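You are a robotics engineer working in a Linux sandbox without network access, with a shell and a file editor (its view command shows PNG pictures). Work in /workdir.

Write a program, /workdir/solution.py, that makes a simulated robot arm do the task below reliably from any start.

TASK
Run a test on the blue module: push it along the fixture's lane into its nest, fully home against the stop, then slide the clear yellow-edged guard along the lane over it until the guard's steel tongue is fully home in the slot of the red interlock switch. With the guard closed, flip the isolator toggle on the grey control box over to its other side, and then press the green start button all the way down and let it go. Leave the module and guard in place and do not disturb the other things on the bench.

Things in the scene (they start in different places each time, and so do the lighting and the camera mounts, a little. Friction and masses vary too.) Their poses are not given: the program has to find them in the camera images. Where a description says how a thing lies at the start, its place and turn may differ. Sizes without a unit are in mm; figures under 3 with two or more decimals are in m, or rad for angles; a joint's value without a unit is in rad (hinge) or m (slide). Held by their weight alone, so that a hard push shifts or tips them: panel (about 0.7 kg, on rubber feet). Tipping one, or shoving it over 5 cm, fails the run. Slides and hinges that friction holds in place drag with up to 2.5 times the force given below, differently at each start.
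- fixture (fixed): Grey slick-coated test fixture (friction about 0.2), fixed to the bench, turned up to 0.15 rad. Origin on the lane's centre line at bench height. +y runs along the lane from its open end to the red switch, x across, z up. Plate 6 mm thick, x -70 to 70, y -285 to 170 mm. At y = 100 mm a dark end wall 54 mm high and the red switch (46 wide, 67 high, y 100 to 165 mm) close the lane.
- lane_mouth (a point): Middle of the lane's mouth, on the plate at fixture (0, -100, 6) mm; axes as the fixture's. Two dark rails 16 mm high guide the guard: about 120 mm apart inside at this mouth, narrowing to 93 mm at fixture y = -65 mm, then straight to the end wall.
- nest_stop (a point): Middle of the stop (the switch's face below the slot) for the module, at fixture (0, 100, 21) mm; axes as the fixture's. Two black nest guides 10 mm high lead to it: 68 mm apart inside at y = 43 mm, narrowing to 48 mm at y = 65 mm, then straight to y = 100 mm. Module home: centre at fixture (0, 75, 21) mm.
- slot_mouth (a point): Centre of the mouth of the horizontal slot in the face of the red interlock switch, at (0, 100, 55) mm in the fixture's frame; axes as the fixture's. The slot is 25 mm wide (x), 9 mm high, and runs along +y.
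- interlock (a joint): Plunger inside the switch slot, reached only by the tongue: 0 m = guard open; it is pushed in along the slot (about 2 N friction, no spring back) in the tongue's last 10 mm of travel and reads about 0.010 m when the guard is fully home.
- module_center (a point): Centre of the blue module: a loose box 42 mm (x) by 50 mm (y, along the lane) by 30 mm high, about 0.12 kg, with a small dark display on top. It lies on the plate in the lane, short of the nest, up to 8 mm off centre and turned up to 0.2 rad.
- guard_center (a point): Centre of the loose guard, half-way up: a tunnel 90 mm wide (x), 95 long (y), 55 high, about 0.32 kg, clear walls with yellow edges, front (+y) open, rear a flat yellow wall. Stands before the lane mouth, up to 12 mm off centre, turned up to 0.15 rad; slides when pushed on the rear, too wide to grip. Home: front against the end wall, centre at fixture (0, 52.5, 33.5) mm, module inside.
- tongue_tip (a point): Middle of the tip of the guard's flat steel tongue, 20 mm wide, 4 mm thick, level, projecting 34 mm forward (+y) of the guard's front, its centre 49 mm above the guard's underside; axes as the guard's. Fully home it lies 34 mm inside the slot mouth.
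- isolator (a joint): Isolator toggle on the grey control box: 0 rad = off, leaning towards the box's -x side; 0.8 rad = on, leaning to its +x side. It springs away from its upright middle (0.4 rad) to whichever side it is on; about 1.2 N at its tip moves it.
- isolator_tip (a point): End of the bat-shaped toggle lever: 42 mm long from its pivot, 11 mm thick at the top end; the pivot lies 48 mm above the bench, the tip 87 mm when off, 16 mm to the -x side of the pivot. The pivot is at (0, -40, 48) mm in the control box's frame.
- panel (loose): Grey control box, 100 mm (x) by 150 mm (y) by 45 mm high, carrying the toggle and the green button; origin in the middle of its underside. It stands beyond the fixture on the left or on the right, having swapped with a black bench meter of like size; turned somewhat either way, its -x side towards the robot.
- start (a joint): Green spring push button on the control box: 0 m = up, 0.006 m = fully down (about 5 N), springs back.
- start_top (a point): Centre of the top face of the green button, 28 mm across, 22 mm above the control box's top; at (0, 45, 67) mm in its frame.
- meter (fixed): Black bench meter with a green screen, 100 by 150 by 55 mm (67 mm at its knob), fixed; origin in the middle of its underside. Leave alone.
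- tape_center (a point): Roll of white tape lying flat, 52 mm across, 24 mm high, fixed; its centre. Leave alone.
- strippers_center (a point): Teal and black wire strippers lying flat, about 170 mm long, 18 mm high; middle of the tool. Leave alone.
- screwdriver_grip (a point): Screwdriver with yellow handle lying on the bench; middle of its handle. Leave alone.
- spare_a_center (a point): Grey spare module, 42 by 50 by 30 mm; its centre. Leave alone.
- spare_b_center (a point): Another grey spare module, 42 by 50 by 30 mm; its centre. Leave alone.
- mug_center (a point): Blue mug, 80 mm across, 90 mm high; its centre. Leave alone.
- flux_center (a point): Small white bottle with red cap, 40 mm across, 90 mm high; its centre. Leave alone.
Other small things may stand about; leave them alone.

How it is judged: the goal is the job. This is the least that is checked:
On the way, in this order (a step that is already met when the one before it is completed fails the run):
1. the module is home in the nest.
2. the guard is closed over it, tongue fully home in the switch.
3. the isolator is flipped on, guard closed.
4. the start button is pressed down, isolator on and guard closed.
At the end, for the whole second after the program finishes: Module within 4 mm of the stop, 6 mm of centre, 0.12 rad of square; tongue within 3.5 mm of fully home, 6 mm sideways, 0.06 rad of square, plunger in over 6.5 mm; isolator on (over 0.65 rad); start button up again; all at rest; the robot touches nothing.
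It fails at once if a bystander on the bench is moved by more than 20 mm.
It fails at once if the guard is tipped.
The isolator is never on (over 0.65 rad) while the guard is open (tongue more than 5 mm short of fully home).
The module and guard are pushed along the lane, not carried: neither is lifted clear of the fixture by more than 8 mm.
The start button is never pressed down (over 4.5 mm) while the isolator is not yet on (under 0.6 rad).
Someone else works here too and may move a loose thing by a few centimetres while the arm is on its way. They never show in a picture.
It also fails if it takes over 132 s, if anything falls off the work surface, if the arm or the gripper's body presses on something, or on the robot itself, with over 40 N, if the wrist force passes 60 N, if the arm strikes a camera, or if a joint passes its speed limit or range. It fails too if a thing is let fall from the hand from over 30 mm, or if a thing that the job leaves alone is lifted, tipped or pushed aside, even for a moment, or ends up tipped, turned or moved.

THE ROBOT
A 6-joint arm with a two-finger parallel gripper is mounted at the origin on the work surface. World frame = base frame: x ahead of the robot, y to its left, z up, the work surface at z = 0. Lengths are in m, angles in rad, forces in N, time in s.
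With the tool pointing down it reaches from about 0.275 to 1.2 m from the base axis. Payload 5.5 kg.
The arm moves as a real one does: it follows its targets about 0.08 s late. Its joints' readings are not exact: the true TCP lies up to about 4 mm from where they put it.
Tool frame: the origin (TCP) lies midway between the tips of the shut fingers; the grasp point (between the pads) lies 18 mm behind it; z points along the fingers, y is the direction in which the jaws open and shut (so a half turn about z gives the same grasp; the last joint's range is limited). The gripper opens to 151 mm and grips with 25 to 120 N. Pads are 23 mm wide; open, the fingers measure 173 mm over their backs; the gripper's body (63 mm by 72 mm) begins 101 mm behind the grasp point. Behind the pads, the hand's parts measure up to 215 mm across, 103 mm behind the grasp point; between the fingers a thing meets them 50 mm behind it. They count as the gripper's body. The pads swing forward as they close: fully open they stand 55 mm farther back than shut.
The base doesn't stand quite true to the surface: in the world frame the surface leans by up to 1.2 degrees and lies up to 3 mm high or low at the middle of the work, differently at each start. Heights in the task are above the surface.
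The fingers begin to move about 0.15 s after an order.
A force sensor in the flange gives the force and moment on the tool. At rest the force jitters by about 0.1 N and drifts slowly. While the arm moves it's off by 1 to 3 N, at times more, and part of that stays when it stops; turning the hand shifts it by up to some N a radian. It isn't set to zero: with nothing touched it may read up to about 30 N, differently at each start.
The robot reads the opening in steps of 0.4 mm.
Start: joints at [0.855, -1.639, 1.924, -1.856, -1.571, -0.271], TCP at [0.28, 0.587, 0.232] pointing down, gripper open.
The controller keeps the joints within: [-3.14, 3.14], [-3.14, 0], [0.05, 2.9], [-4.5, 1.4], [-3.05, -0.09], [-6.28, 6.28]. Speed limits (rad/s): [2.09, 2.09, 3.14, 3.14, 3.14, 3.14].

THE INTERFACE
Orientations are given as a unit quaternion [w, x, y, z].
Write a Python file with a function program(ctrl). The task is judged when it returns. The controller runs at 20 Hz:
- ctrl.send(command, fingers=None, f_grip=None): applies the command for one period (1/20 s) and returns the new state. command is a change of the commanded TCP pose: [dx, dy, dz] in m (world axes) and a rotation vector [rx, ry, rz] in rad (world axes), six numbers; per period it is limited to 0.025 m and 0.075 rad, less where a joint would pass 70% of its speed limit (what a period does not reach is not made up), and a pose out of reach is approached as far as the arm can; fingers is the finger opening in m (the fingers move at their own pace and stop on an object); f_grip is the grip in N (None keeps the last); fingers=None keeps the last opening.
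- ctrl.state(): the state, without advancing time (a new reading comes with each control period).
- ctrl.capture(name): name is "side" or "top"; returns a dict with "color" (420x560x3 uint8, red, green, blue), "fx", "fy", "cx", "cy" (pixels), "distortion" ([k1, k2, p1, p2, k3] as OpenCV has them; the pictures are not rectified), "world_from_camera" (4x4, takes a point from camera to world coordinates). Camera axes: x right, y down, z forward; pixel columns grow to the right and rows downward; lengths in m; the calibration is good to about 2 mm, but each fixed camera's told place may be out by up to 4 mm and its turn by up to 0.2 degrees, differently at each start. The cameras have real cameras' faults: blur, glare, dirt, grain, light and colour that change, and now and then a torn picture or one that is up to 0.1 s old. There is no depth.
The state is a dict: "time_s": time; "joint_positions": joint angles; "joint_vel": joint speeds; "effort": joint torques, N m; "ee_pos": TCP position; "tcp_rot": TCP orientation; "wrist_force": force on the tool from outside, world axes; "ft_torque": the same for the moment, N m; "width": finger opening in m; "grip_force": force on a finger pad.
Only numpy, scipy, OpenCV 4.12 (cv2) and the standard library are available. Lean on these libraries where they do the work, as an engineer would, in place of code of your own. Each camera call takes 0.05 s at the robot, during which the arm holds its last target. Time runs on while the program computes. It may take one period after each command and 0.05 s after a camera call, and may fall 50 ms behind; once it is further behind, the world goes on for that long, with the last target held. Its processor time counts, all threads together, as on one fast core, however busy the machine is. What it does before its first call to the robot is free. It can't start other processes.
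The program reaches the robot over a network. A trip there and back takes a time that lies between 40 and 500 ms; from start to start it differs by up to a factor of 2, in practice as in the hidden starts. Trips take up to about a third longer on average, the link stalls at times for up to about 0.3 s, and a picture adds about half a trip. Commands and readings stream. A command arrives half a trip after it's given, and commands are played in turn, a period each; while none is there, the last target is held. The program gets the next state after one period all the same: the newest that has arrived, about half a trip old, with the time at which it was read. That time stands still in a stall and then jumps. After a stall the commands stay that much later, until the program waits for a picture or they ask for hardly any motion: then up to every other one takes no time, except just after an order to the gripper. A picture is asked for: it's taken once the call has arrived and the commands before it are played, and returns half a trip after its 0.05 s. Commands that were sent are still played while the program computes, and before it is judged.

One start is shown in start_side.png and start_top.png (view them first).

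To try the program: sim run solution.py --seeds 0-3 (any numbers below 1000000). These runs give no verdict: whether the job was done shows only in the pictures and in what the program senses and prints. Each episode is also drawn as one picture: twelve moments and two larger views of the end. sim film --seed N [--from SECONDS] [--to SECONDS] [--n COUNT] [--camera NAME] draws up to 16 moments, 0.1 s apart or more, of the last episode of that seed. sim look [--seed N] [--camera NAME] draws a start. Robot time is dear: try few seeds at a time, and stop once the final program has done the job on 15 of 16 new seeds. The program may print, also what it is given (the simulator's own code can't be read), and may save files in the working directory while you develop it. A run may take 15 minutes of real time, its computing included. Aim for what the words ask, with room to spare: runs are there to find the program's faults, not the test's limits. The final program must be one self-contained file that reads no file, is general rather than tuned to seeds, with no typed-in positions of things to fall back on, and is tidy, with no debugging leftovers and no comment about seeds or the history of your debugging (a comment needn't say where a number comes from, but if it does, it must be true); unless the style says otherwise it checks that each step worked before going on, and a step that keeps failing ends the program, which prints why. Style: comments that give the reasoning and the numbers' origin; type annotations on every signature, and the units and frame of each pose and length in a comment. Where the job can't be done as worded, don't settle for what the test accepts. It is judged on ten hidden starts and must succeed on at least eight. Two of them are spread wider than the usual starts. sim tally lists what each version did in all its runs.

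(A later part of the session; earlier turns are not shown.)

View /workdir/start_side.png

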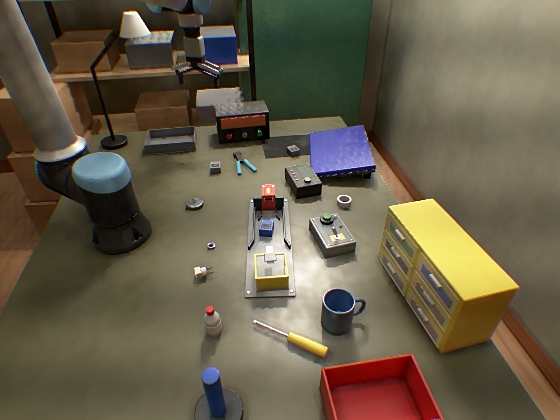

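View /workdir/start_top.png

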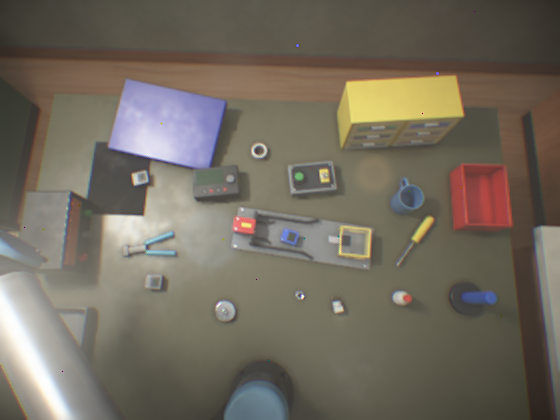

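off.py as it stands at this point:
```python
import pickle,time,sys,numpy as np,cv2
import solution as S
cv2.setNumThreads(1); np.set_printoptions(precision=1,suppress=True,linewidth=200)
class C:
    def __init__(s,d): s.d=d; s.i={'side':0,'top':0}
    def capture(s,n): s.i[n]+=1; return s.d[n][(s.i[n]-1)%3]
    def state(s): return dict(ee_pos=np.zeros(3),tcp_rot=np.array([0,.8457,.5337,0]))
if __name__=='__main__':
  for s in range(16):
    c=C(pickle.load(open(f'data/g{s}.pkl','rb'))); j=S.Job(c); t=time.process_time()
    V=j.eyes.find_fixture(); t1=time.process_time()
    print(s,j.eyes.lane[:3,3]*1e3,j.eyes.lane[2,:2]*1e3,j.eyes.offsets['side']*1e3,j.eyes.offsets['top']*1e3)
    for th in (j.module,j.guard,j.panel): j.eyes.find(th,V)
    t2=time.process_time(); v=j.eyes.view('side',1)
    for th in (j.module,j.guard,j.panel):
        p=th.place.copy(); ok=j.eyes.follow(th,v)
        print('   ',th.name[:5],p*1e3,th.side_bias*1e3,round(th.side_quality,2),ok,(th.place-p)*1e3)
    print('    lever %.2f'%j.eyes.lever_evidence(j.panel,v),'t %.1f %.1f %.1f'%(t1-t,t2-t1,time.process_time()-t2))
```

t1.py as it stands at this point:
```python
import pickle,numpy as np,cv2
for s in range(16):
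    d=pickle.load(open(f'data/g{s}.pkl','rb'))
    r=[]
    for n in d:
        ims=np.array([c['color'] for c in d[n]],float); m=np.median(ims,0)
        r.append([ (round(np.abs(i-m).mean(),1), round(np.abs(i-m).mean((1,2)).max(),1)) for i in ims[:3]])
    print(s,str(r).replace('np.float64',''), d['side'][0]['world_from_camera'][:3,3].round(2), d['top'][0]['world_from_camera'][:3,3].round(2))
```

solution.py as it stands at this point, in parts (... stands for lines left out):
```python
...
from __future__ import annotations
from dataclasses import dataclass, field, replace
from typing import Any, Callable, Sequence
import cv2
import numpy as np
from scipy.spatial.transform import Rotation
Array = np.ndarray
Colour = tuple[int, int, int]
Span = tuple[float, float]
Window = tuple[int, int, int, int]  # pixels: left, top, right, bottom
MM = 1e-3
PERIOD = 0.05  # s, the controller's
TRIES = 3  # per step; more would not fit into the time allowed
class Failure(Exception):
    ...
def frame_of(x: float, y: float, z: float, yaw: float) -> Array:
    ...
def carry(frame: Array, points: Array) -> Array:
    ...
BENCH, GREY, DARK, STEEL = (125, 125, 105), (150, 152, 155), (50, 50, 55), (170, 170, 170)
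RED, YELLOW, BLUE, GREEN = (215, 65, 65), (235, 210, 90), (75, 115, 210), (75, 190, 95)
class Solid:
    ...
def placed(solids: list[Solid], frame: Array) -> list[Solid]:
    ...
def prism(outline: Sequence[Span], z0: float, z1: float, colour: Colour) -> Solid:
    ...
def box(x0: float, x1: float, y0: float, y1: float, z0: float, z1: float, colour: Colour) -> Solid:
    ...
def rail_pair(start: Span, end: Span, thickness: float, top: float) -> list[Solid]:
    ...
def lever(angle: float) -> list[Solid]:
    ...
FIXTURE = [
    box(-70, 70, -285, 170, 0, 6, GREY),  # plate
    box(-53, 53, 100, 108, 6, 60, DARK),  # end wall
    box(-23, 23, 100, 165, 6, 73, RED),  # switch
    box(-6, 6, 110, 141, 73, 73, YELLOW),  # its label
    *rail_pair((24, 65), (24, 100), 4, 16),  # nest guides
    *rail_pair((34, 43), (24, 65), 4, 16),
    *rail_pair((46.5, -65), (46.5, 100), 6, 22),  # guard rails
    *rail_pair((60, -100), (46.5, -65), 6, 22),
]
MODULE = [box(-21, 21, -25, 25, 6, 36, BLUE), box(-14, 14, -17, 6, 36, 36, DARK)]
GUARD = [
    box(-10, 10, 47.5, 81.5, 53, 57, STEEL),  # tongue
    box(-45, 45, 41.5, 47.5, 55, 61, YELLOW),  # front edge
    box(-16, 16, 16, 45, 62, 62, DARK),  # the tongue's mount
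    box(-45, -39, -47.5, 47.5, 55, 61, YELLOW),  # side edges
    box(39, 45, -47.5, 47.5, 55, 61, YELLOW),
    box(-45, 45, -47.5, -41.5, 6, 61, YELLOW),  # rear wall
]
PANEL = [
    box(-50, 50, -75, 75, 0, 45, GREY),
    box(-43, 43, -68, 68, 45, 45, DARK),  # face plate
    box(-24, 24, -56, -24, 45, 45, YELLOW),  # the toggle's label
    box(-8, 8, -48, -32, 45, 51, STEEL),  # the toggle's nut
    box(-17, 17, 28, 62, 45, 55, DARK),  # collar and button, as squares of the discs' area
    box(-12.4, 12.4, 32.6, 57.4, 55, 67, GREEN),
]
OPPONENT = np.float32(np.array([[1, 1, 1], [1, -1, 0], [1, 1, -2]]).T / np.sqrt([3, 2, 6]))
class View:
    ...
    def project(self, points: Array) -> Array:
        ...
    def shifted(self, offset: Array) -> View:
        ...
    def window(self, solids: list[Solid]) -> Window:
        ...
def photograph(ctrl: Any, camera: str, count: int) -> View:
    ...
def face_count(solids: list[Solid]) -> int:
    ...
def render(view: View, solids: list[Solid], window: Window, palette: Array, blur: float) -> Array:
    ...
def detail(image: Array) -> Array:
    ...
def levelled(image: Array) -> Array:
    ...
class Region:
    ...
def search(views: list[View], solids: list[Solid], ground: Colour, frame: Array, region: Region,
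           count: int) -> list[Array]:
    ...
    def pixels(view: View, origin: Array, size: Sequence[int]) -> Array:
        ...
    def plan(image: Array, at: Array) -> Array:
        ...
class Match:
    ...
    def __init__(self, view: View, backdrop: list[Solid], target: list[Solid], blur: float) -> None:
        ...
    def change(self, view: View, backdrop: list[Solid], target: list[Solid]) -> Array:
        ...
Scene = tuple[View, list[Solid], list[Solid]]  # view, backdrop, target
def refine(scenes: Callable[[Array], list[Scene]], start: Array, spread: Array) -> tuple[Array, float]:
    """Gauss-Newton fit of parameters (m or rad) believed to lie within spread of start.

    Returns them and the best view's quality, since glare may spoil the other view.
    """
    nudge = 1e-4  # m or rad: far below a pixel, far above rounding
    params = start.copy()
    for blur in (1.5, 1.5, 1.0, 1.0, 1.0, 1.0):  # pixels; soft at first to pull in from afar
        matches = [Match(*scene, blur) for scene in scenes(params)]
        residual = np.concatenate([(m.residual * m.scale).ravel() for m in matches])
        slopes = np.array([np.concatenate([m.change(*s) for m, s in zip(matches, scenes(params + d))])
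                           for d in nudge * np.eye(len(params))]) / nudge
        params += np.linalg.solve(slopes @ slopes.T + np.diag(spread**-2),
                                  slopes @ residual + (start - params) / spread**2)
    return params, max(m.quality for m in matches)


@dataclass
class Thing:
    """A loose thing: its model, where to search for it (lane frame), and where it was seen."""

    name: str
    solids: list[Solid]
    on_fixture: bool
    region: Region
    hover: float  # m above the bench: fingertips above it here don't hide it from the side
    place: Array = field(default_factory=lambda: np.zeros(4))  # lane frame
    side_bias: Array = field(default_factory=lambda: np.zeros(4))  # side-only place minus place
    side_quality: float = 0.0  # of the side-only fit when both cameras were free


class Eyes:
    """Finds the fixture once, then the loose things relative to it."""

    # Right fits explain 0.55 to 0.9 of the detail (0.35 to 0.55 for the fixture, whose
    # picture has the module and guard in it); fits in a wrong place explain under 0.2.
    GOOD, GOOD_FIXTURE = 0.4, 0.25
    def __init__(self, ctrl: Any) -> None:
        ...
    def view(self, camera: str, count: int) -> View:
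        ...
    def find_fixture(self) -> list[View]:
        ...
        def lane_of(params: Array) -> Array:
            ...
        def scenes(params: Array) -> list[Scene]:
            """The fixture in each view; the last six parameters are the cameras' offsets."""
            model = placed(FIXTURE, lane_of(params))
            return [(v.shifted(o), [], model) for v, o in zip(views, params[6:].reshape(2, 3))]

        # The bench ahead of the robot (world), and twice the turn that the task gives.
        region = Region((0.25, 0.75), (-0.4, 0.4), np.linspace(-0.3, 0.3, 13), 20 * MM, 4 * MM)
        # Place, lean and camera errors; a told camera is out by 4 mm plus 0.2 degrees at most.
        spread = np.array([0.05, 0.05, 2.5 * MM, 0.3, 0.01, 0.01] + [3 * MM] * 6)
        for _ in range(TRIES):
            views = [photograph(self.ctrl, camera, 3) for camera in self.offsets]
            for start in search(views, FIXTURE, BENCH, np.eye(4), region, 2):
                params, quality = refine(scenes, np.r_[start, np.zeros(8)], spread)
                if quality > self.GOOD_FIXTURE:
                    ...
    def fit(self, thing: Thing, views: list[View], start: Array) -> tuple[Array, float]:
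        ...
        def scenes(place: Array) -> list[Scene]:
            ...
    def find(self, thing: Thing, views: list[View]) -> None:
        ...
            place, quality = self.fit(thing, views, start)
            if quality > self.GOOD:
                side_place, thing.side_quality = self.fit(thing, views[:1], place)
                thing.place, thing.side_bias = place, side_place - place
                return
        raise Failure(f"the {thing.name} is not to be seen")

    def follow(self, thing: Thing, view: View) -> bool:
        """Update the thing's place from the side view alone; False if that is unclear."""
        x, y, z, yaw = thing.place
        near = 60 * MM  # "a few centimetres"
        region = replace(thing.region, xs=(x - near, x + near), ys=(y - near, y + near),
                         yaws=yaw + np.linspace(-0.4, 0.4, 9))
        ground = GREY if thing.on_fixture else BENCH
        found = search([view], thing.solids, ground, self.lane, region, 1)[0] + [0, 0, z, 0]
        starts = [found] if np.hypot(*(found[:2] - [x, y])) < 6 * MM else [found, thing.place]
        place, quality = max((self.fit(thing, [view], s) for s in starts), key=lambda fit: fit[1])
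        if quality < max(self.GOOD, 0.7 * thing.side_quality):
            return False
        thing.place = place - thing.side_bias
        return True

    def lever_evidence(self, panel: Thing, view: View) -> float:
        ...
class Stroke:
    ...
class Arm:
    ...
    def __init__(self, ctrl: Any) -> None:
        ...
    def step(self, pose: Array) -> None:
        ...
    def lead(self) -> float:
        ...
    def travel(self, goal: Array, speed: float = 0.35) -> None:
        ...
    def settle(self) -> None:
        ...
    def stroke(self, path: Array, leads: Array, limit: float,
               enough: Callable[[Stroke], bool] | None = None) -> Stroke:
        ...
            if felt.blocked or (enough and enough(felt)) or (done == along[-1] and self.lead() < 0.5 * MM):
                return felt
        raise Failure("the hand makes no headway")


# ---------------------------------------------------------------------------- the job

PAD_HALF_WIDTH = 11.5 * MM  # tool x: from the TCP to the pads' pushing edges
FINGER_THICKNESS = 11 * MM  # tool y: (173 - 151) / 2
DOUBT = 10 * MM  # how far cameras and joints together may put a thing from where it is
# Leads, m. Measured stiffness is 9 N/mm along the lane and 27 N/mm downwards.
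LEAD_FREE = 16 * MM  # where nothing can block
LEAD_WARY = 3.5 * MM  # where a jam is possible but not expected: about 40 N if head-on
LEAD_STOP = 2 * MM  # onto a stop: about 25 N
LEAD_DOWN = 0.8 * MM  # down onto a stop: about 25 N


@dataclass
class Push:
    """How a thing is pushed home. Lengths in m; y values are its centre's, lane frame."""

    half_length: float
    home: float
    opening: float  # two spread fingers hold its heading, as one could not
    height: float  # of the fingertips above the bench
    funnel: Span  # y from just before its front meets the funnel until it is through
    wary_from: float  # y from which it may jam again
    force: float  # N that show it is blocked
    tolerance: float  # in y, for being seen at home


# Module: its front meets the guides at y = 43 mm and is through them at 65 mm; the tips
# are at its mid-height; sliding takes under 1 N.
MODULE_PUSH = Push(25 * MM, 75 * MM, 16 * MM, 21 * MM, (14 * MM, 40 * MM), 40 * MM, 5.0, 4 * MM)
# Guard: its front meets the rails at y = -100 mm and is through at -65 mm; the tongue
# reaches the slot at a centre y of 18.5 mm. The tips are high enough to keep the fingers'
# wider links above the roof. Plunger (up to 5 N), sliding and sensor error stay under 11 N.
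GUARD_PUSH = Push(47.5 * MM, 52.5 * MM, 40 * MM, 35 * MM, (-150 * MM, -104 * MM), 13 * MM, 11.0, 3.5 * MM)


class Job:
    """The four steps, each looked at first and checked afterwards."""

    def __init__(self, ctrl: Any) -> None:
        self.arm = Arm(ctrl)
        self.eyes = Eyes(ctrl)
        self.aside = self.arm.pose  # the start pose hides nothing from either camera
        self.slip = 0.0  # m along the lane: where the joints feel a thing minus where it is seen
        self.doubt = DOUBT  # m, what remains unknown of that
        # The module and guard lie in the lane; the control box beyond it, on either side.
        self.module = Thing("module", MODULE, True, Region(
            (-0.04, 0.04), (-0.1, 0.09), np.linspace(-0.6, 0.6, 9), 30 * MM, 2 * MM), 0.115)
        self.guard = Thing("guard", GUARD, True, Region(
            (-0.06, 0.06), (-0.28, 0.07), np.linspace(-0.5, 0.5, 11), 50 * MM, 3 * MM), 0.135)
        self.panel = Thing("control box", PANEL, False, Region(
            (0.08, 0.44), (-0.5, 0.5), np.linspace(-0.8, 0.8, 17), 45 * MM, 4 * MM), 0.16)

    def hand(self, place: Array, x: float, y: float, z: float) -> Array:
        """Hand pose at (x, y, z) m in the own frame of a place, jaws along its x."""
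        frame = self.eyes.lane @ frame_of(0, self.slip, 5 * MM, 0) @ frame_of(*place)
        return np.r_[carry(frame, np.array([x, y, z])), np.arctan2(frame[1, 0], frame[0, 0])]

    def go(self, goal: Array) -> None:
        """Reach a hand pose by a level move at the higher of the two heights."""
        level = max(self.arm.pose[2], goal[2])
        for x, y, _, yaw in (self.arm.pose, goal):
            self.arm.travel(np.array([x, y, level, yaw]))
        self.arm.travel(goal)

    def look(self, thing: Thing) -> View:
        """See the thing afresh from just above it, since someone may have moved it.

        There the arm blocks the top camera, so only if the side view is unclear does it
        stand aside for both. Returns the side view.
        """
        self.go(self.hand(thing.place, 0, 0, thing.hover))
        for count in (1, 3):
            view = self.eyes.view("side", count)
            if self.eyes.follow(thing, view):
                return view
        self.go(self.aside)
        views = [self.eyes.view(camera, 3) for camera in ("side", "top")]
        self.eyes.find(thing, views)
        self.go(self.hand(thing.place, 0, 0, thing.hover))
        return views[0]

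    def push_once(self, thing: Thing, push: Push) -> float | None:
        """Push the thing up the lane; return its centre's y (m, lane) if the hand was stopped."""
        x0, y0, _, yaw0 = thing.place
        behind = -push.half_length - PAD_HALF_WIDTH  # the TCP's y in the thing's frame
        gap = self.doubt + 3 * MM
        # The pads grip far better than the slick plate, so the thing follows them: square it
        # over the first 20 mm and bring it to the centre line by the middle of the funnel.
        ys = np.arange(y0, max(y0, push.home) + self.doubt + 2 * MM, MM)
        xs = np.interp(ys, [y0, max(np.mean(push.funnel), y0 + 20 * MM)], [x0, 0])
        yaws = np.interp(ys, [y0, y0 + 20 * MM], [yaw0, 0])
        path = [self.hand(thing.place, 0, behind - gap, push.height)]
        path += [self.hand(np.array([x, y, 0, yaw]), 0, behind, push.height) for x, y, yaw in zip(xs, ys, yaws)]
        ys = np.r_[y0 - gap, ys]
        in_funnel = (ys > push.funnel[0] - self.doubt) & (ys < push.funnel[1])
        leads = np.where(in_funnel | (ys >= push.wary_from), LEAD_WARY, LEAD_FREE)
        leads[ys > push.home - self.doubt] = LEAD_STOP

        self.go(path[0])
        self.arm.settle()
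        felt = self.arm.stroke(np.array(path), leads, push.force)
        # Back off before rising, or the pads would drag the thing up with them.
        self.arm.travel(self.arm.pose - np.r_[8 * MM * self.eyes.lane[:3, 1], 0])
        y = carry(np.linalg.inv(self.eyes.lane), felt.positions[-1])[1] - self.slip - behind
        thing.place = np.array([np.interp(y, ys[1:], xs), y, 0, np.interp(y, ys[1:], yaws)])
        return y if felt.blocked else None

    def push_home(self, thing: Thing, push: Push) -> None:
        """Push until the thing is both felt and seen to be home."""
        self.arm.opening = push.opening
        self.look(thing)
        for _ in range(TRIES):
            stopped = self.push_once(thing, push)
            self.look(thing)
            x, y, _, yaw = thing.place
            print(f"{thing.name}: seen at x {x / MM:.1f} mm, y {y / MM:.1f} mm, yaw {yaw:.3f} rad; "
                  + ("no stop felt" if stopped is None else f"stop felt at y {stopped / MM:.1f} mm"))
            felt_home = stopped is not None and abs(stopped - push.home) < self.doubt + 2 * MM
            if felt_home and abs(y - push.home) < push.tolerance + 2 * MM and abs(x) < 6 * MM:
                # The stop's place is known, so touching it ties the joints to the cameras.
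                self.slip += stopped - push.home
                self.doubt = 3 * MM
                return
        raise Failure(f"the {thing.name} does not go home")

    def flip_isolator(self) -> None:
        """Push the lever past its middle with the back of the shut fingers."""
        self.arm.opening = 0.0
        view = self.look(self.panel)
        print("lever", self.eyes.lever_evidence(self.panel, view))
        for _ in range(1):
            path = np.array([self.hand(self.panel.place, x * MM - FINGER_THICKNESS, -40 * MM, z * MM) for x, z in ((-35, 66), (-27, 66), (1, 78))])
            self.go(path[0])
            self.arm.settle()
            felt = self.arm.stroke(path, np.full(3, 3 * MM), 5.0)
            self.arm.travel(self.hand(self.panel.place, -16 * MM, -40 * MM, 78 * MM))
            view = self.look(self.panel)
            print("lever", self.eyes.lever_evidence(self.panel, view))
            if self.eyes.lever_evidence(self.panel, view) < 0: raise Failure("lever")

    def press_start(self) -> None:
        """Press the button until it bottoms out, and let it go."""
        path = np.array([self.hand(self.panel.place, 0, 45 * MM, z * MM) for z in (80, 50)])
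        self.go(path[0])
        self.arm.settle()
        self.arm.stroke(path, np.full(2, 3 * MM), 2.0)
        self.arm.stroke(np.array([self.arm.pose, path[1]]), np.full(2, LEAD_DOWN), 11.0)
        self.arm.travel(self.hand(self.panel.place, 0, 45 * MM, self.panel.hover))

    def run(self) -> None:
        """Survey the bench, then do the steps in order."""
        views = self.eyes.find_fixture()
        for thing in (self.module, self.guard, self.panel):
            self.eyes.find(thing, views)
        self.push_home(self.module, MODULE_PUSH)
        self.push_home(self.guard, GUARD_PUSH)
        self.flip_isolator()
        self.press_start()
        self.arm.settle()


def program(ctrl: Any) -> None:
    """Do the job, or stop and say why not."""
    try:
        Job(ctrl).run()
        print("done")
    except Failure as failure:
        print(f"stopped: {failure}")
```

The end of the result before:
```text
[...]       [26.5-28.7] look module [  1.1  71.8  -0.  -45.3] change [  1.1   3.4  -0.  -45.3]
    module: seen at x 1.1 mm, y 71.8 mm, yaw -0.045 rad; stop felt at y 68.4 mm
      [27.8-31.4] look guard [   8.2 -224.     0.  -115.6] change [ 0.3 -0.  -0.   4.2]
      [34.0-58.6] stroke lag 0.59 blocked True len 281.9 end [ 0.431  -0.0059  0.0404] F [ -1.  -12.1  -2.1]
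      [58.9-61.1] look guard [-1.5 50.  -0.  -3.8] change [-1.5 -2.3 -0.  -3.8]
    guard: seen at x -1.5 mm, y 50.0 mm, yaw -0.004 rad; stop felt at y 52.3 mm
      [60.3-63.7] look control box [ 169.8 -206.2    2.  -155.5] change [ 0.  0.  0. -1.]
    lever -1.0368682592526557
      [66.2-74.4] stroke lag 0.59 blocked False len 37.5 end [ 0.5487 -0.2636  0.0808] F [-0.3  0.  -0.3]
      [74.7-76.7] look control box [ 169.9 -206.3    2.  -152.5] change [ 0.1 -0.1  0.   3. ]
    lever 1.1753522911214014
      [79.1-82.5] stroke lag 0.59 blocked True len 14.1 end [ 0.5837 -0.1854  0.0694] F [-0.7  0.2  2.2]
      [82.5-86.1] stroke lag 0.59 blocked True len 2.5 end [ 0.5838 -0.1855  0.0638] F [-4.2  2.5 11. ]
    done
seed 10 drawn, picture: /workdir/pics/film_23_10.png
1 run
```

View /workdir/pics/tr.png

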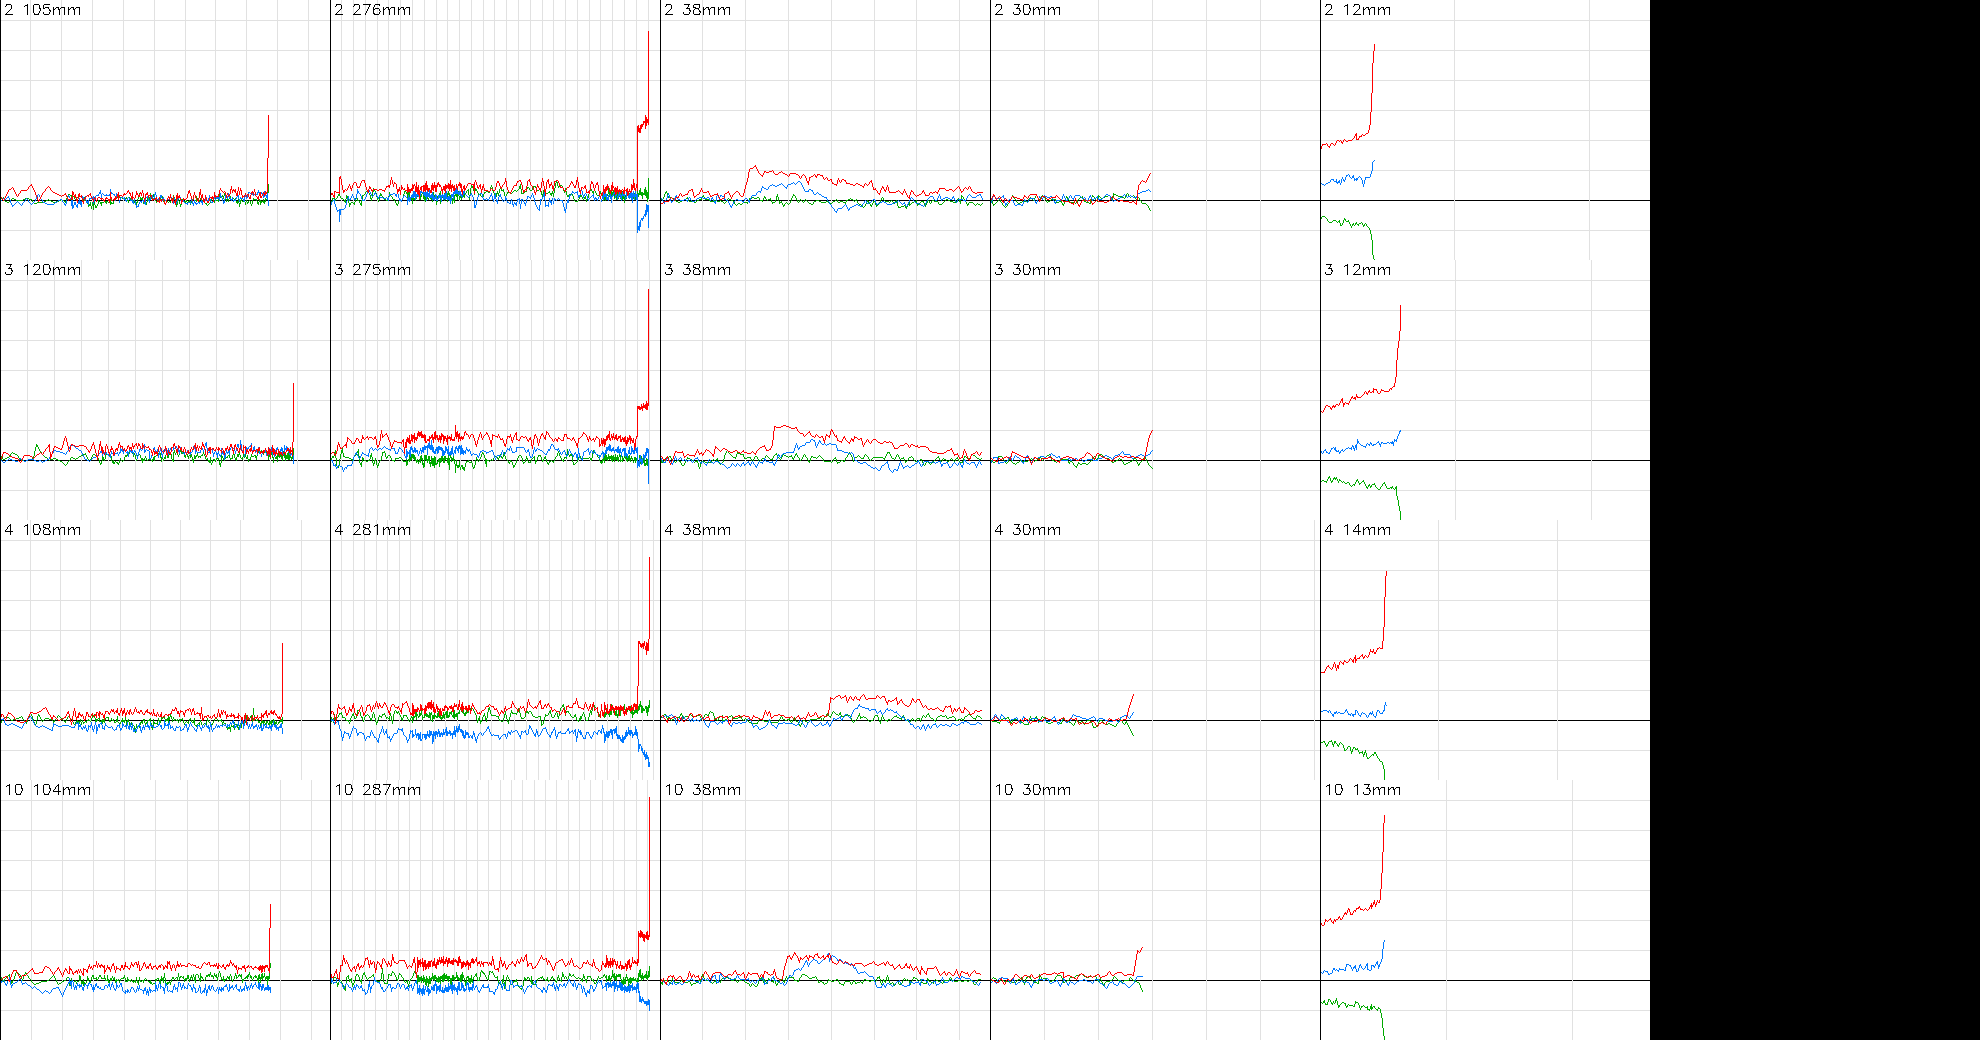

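```bash
cd /workdir; export OMP_NUM_THREADS=1 OPENBLAS_NUM_THREADS=1; python3 - <<'E'
s=open('solution.py').read()
def rep(a,b):
    global s
    assert s.count(a)==1,a
    s=s.replace(a,b)
rep('''    def follow(self, thing: Thing, view: View) -> bool:
        """Update the thing's place from the side view alone; False if that is unclear."""''','''    def follow(self, thing: Thing, view: View) -> Array | None:
        """The thing's place (lane frame) from the side view alone; None if that is unclear."""''')
rep('''        if quality < max(self.GOOD, 0.7 * thing.side_quality):
            return False
        thing.place = place - thing.side_bias
        return True
''','''        clear = quality > max(0.7 * thing.side_quality, self.FAIR)
        return place - thing.side_bias if clear else None
''')
rep("GOOD, GOOD_FIXTURE = 0.4, 0.25","GOOD, FAIR = 0.45, 0.25")
rep("self.GOOD_FIXTURE","self.FAIR")
a=s.index("PAD_HALF_WIDTH = "); b=s.index("def program(")
s=s[:a]+'''PAD_HALF_WIDTH = 11.5 * MM  # tool x: from the TCP to the pads' pushing edges
FINGER_THICKNESS = 11 * MM  # tool y: (173 - 151) / 2
# Lane frame: where the fingers feel a thing minus where the cameras see it. This is the mean
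# of trial touches; a given start may differ from it by up to DOUBT on each axis.
USUAL_SLIP = np.array([0, -4.5, 5]) * MM
DOUBT = 9 * MM
# Leads. Measured stiffness is 9 N/mm along the lane and 27 N/mm downwards.
LEAD_FREE = 16 * MM  # where nothing can block
LEAD_WARY = 3.5 * MM  # where a jam is possible but not expected: about 40 N if head-on
LEAD_SOFT = 3 * MM  # onto the lever or the button, which both give way further than this
LEAD_STOP = 2 * MM  # along the lane onto a stop: about 25 N
LEAD_DOWN = 0.8 * MM  # down onto a stop: about 25 N


@dataclass
class Push:
    """How a thing is pushed home. Lengths in m, lane frame; y values are its centre's."""

    half_length: float
    home: float  # y
    opening: float  # two spread fingers hold its heading, as one could not
    height: float  # of the fingertips above the bench
    room: float  # how far the TCP may be from the centre line
    funnel: Span  # y from just before its front meets the funnel until it is through
    wary_from: float  # y from which it may jam again
    force: float  # N that show it is blocked


# The module's front meets the guides at y = 43 mm and is through at 65 mm. The tips are at
# its mid-height, so they must keep DOUBT clear of the rails. Sliding takes under 1 N.
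MODULE_PUSH = Push(half_length=25 * MM, home=75 * MM, opening=16 * MM, height=21 * MM,
                   room=16 * MM, funnel=(14 * MM, 40 * MM), wary_from=40 * MM, force=5.0)
# The guard's front meets the rails at y = -100 mm and is through at -65 mm; its tongue
# reaches the slot when its centre is at 18.5 mm. The tips clear the rails, and the fingers'
# wider links its roof. Plunger (up to 5 N), friction and sensor error stay under 13 N.
GUARD_PUSH = Push(half_length=47.5 * MM, home=52.5 * MM, opening=40 * MM, height=35 * MM,
                  room=np.inf, funnel=(-150 * MM, -104 * MM), wary_from=13 * MM, force=13.0)


class Job:
    """The four steps, each looked at first and checked afterwards."""

    def __init__(self, ctrl: Any) -> None:
        self.arm = Arm(ctrl)
        self.eyes = Eyes(ctrl)
        self.aside = self.arm.pose  # hand pose; the start hides nothing from either camera
        self.slip = USUAL_SLIP.copy()  # m, lane frame; its y is measured at each stop
        self.doubt = DOUBT  # m, what remains unknown of the slip's y
        # The module and guard lie in the lane; the control box beyond it, on either side.
        self.module = Thing("module", MODULE, True, hover=0.11, region=Region(
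            (-0.04, 0.04), (-0.1, 0.09), np.linspace(-0.6, 0.6, 9), 30 * MM, 2 * MM))
        self.guard = Thing("guard", GUARD, True, hover=0.13, region=Region(
            (-0.06, 0.06), (-0.28, 0.07), np.linspace(-0.5, 0.5, 11), 50 * MM, 3 * MM))
        self.panel = Thing("control box", PANEL, False, hover=0.14, region=Region(
            (0.08, 0.44), (-0.5, 0.5), np.linspace(-0.8, 0.8, 17), 45 * MM, 4 * MM))

    def felt_frame(self, place: Array) -> Array:
        """The own frame of a place, in the world as the joints measure it."""
        return self.eyes.lane @ frame_of(*self.slip, 0) @ frame_of(*place)

    def hand(self, place: Array, x: float, y: float, z: float) -> Array:
        """Hand pose at (x, y, z) m in the own frame of a place, jaws along its x."""
        frame = self.felt_frame(place)
        return np.r_[carry(frame, np.array([x, y, z])), np.arctan2(frame[1, 0], frame[0, 0])]

    def go(self, goal: Array) -> None:
        """Reach a hand pose by a level move at the higher of the two heights."""
        level = max(self.arm.pose[2], goal[2])
        for x, y, _, yaw in (self.arm.pose, goal):
            self.arm.travel(np.array([x, y, level, yaw]))
        self.arm.travel(goal)

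    def back_off(self, axis: Array) -> None:
        """Draw back along a world unit vector, or the rising pads would drag the thing up."""
        self.arm.travel(self.arm.pose - np.r_[10 * MM * axis, 0])

    def look(self, thing: Thing) -> View:
        """See the thing afresh from just above it, since someone may have moved it.

        There the arm blocks the top camera, so only if the side view is unclear does it
        stand aside for both. Returns the side view.
        """
        self.go(self.hand(thing.place, 0, 0, thing.hover))
        # A single picture may be torn, so it may only confirm the place (to about a pixel).
        for count, trusted in ((1, 4 * MM), (3, np.inf)):
            view = self.eyes.view("side", count)
            place = self.eyes.follow(thing, view)
            if place is not None and np.linalg.norm((place - thing.place)[:2]) < trusted:
                thing.place = place
                return view
        self.go(self.aside)
        views = [self.eyes.view(camera, 3) for camera in ("side", "top")]
        self.eyes.find(thing, views)
        self.go(self.hand(thing.place, 0, 0, thing.hover))
        return views[0]

    def push_once(self, thing: Thing, push: Push) -> bool:
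        """Push the thing up the lane; set its place to where it was felt; True if it stopped."""
        x0, y0, _, yaw0 = thing.place
        behind = push.half_length + PAD_HALF_WIDTH  # m from the TCP to the thing's centre
        # The centre's course, from a clear gap behind its start to a little past home. The
        # pads grip far better than the slick plate, so the thing follows them: square it over
        # the first 20 mm and bring it to the centre line by the middle of the funnel.
        ys = np.arange(y0 - self.doubt - 4 * MM, max(y0, push.home) + self.doubt + 2 * MM, MM)
        xs = np.interp(ys, [y0, max(np.mean(push.funnel), y0 + 20 * MM)], [x0, 0])
        yaws = np.interp(ys, [y0, y0 + 20 * MM], [yaw0, 0])
        tips = np.c_[np.clip(xs + behind * np.sin(yaws), -push.room, push.room),
                     ys - behind * np.cos(yaws), np.zeros_like(ys), yaws]
        path = np.array([self.hand(tip, 0, 0, push.height) for tip in tips])
        in_funnel = (ys > push.funnel[0] - self.doubt) & (ys < push.funnel[1])
        leads = np.where(in_funnel | (ys >= push.wary_from), LEAD_WARY, LEAD_FREE)
        leads[ys > push.home - self.doubt] = LEAD_STOP

        self.go(path[0])
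        self.arm.settle()
        felt = self.arm.stroke(path, leads, push.force)
        lane = self.felt_frame(np.zeros(4))
        self.back_off(lane[:3, 1])
        y = carry(np.linalg.inv(lane), felt.positions[-1])[1] + behind
        thing.place = np.array([np.interp(y, ys, xs), y, 0, np.interp(y, ys, yaws)])
        return felt.blocked

    def push_home(self, thing: Thing, push: Push) -> None:
        """Push until the thing is both felt and seen to be home."""
        self.arm.opening = push.opening
        self.look(thing)
        for _ in range(TRIES):
            blocked = self.push_once(thing, push)
            past = thing.place[1] - push.home  # m, as felt
            felt_home = blocked and abs(past) < self.doubt
            if felt_home:
                thing.place[1] = push.home
            self.look(thing)
            x, y, _, yaw = thing.place
            print(f"{thing.name}: {'stop' if blocked else 'no stop'} felt {past / MM:+.1f} mm from "
                  f"home; seen {(y - push.home) / MM:+.1f} mm along, {x / MM:+.1f} mm across, "
                  f"turned {yaw:+.3f} rad")
            # The side camera judges y only to about 4 mm. That is enough to rule out a jam,
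            # which would be 25 mm or more short; the hard stop gives the rest.
            if felt_home and abs(y - push.home) < 8 * MM and abs(x) < 6 * MM and abs(yaw) < 0.15:
                # The stop's place is known, so touching it ties the joints to the cameras.
                self.slip[1] += past
                self.doubt = 3 * MM
                return
        raise Failure(f"the {thing.name} does not go home")

    def push_lever(self) -> None:
        """Push the lever just past its middle with the back of the shut fingers."""
        axis = self.felt_frame(self.panel.place)[:3, 0]

        def past_middle(felt: Stroke) -> bool:
            """Whether the hand has gone far enough since the force stepped up at the lever."""
            n = 5  # readings averaged on each side of a step: 0.1 N of noise, against 1.2 N
            if len(felt.forces) < 2 * n:
                return False
            rise = np.convolve(-felt.forces @ axis, np.repeat([1, -1], n) / n, "valid")
            gone = (felt.positions[-1] - felt.positions[rise.argmax() + n]) @ axis
            # The lever is upright after 16 mm and at its far stop after about 28 mm; going on
            # would shove the box. With the lead, the hand ends midway between these.
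            return bool(rise.max() > 0.6 and gone > 22 * MM - LEAD_SOFT)

        # The finger's back, in the box's frame (mm); it should meet the lever at x = -22. It
        # climbs as steeply as the lever's tip does at first, or the tip would drag on it.
        path = np.array([self.hand(self.panel.place, x * MM - FINGER_THICKNESS, -40 * MM, z * MM)
                         for x, z in ((-35, 63), (10, 82))])
        self.go(path[0])
        self.arm.settle()
        self.arm.stroke(path, np.full(2, LEAD_SOFT), 5.0, past_middle)  # the box weighs 7 N
        self.back_off(axis)

    def flip_isolator(self) -> None:
        """Push the lever until it is seen to lean to the on side."""
        self.arm.opening = 0.0
        self.look(self.panel)
        for _ in range(TRIES):
            self.push_lever()
            evidence = self.eyes.lever_evidence(self.panel, self.look(self.panel))
            if evidence < 0.5:  # clear pictures give about -1.3 for off and +1.2 for on
                evidence = self.eyes.lever_evidence(self.panel, self.eyes.view("side", 3))
            print(f"isolator: seen {'on' if evidence > 0 else 'off'} (evidence {evidence:+.1f})")
            if evidence > 0:
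                return
        raise Failure("the isolator does not flip on")

    def press_start(self) -> None:
        """Press the button until it is felt to give way and bottom out, and let it go."""
        for _ in range(TRIES):
            # Heights in the box's frame: the button's top is at 67 mm, and at 61 mm when down.
            above, latest, lowest = (self.hand(self.panel.place, 0, 45 * MM, z) for z in
                                     (70 * MM + DOUBT, 67 * MM - DOUBT, 60 * MM - DOUBT))
            self.go(above)
            self.arm.settle()
            # The spring holds with 2 to 5 N; well over twice that can only be the stop.
            touch = self.arm.stroke(np.array([above, latest]), np.full(2, LEAD_SOFT), 2.0)
            press = self.arm.stroke(np.array([self.arm.pose, lowest]), np.full(2, LEAD_DOWN), 12.0)
            self.arm.travel(self.hand(self.panel.place, 0, 45 * MM, self.panel.hover))
            travel = touch.positions[-1][2] - press.positions[-1][2]
            print(f"start button: went down {travel / MM:.1f} mm, "
                  f"{'to its stop' if press.blocked else 'no stop felt'}")
            # Of the 6 mm, up to 2 mm may have gone before the touch is noticed.
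            if touch.blocked and press.blocked and travel > 4 * MM:
                return
            self.look(self.panel)
        raise Failure("the start button does not go down")

    def run(self) -> None:
        """Survey the bench, then do the steps in order."""
        views = self.eyes.find_fixture()
        for thing in (self.module, self.guard, self.panel):
            self.eyes.find(thing, views)
        self.push_home(self.module, MODULE_PUSH)
        self.push_home(self.guard, GUARD_PUSH)
        self.flip_isolator()
        self.press_start()
        self.arm.settle()


'''+s[b:]
open('solution.py','w').write(s)
E
cat > off2.py <<'E'
# candidate margins, a synthetic left/right swap, and following a displaced thing
from off import *
from dataclasses import replace
np.set_printoptions(precision=2)
rng=np.random.default_rng(0)
def paste(dst,src,v,A,B):
    q=np.array([[-.062,-.11,.045],[.062,-.11,.045],[.062,.11,.045],[-.062,.11,.045]])
    a,b=(np.float32(v.project(S.carry(T,q))) for T in (A,B))
    w=cv2.warpPerspective(src,cv2.getPerspectiveTransform(a,b),(560,420)); m=np.zeros((420,560),np.uint8); cv2.fillConvexPoly(m,b.astype(np.int32),1); dst[m>0]=w[m>0]
for s in range(16):
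    c=C(pickle.load(open(f'data/g{s}.pkl','rb'))); j=S.Job(c); e=j.eyes; V=e.find_fixture(); o=[]
    reg=S.Region((0.25, 0.75), (-0.4, 0.4), np.linspace(-0.3, 0.3, 13), .02, .004)
    wq=[max(S.Match(v,[],S.placed(S.FIXTURE,S.frame_of(*p)),1.0).quality for v in V) for p in S.search(V,S.FIXTURE,S.BENCH,np.eye(4),reg,3)]
    for th in (j.module,j.guard,j.panel):
        o.append(np.array([e.fit(th,V,p)[1] for p in S.search(V,th.solids,S.GREY if th.on_fixture else S.BENCH,e.lane,th.region,4)]))
        e.find(th,V)
    err=[]
    for th in (j.module,j.guard,j.panel):
        p=th.place.copy(); a=rng.uniform(0,6.3); th.place=p+[.045*np.cos(a),.045*np.sin(a),0,rng.uniform(-.3,.3)]
        r=e.follow(th,V[0]); err.append(np.nan if r is None else np.abs(r-p)[:2].max()*1e3); th.place=p
    A=e.lane@S.frame_of(*j.panel.place); B=S.frame_of(.66,.22,0,rng.uniform(-.3,.3)); M=S.frame_of(.66,.2,0,0); W=[]
    for v in V:
        im=v.image.copy(); paste(im,v.image,v,M,A); paste(im,v.image,v,A,B); W.append(replace(v,image=im))
    e.find(j.panel,W)
    print(s,np.array(wq),*o,'follow',np.array(err),'swap',((e.lane@S.frame_of(*j.panel.place))[:2,3]-B[:2,3])*1e3)
E
python3 off2.py
```

```text
0 [0.41 0.17 0.15] [0.83 0.83 0.29 0.39] [0.73 0.36 0.44 0.55] [0.89 0.18 0.19 0.29] follow [0.01 0.01 0.01] swap [-0.62 -0.04]
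1 [0.38 0.25 0.23] [0.7  0.71 0.27 0.52] [0.8  0.51 0.37 0.35] [0.86 0.27 0.2  0.22] follow [0.01 0.01 0.  ] swap [-1.14  1.04]
2 [0.36 0.23 0.19] [0.78 0.35 0.78 0.44] [0.84 0.44 0.34 0.58] [0.88 0.56 0.29 0.21] follow [0.01 0.01 0.01] swap [ 0.09 -0.06]
3 [0.41 0.26 0.22] [0.78 0.27 0.41 0.78] [0.81 0.41 0.29 0.26] [0.85 0.39 0.4  0.41] follow [0.   0.01 0.08] swap [ 1.59 -0.42]
4 [0.38 0.21 0.18] [0.81 0.42 0.81 0.8 ] [0.79 0.24 0.52 0.18] [0.87 0.14 0.36 0.19] follow [0. 0. 0.] swap [ 0.02 -0.05]
5 [0.48 0.25 0.23] [0.79 0.31 0.78 0.54] [0.78 0.35 0.33 0.38] [0.87 0.2  0.25 0.51] follow [0. 0. 0.] swap [-0.32  0.88]
6 [0.33 0.17 0.16] [0.82 0.82 0.43 0.82] [0.81 0.31 0.5  0.21] [0.83 0.28 0.24 0.16] follow [0. 0. 0.] swap [-0.13 -0.35]
7 [0.44 0.24 0.23] [0.83 0.38 0.5  0.83] [0.78 0.36 0.42 0.28] [0.82 0.28 0.36 0.2 ] follow [0. 0. 0.] swap [0.71 0.43]
8 [0.39 0.25 0.21] [0.77 0.77 0.26 0.55] [0.84 0.44 0.75 0.37] [0.83 0.21 0.26 0.29] follow [0.01 0.   0.01] swap [ 0.76 -0.06]
9 [0.43 0.3  0.25] [0.7  0.71 0.32 0.38] [0.73 0.52 0.3  0.21] [0.76 0.13 0.22 0.33] follow [0.01 0.   0.01] swap [ 0.56 -0.03]
10 [0.39 0.26 0.21] [0.81 0.39 0.81 0.81] [0.75 0.44 0.28 0.47] [0.81 0.23 0.41 0.23] follow [0.   0.01 0.  ] swap [-3.13 -0.94]
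11 [0.5  0.29 0.26] [0.8  0.8  0.42 0.8 ] [0.77 0.27 0.39 0.35] [0.74 0.18 0.24 0.26] follow [0.   0.01 0.02] swap [1.39 0.34]
12 [0.45 0.29 0.23] [0.82 0.82 0.2  0.82] [0.79 0.46 0.34 0.76] [0.86 0.5  0.19 0.14] follow [0.   0.01 0.03] swap [ 0.5  -0.38]
13 [0.32 0.18 0.18] [0.81 0.22 0.32 0.38] [0.85 0.34 0.39 0.33] [0.86 0.26 0.53 0.25] follow [0.   0.02 0.02] swap [-0.11 -0.25]
14 [0.31 0.24 0.19] [0.8  0.81 0.24 0.52] [0.77 0.5  0.36 0.27] [0.79 0.27 0.17 0.23] follow [0.06 0.   0.  ] swap [ 0.68 -0.55]
15 [0.47 0.31 0.26] [0.76 0.76 0.24 0.5 ] [0.71 0.45 0.28 0.65] [0.76 0.31 0.28 0.26] follow [0.05 0.   0.  ] swap [0.58 0.04]
```

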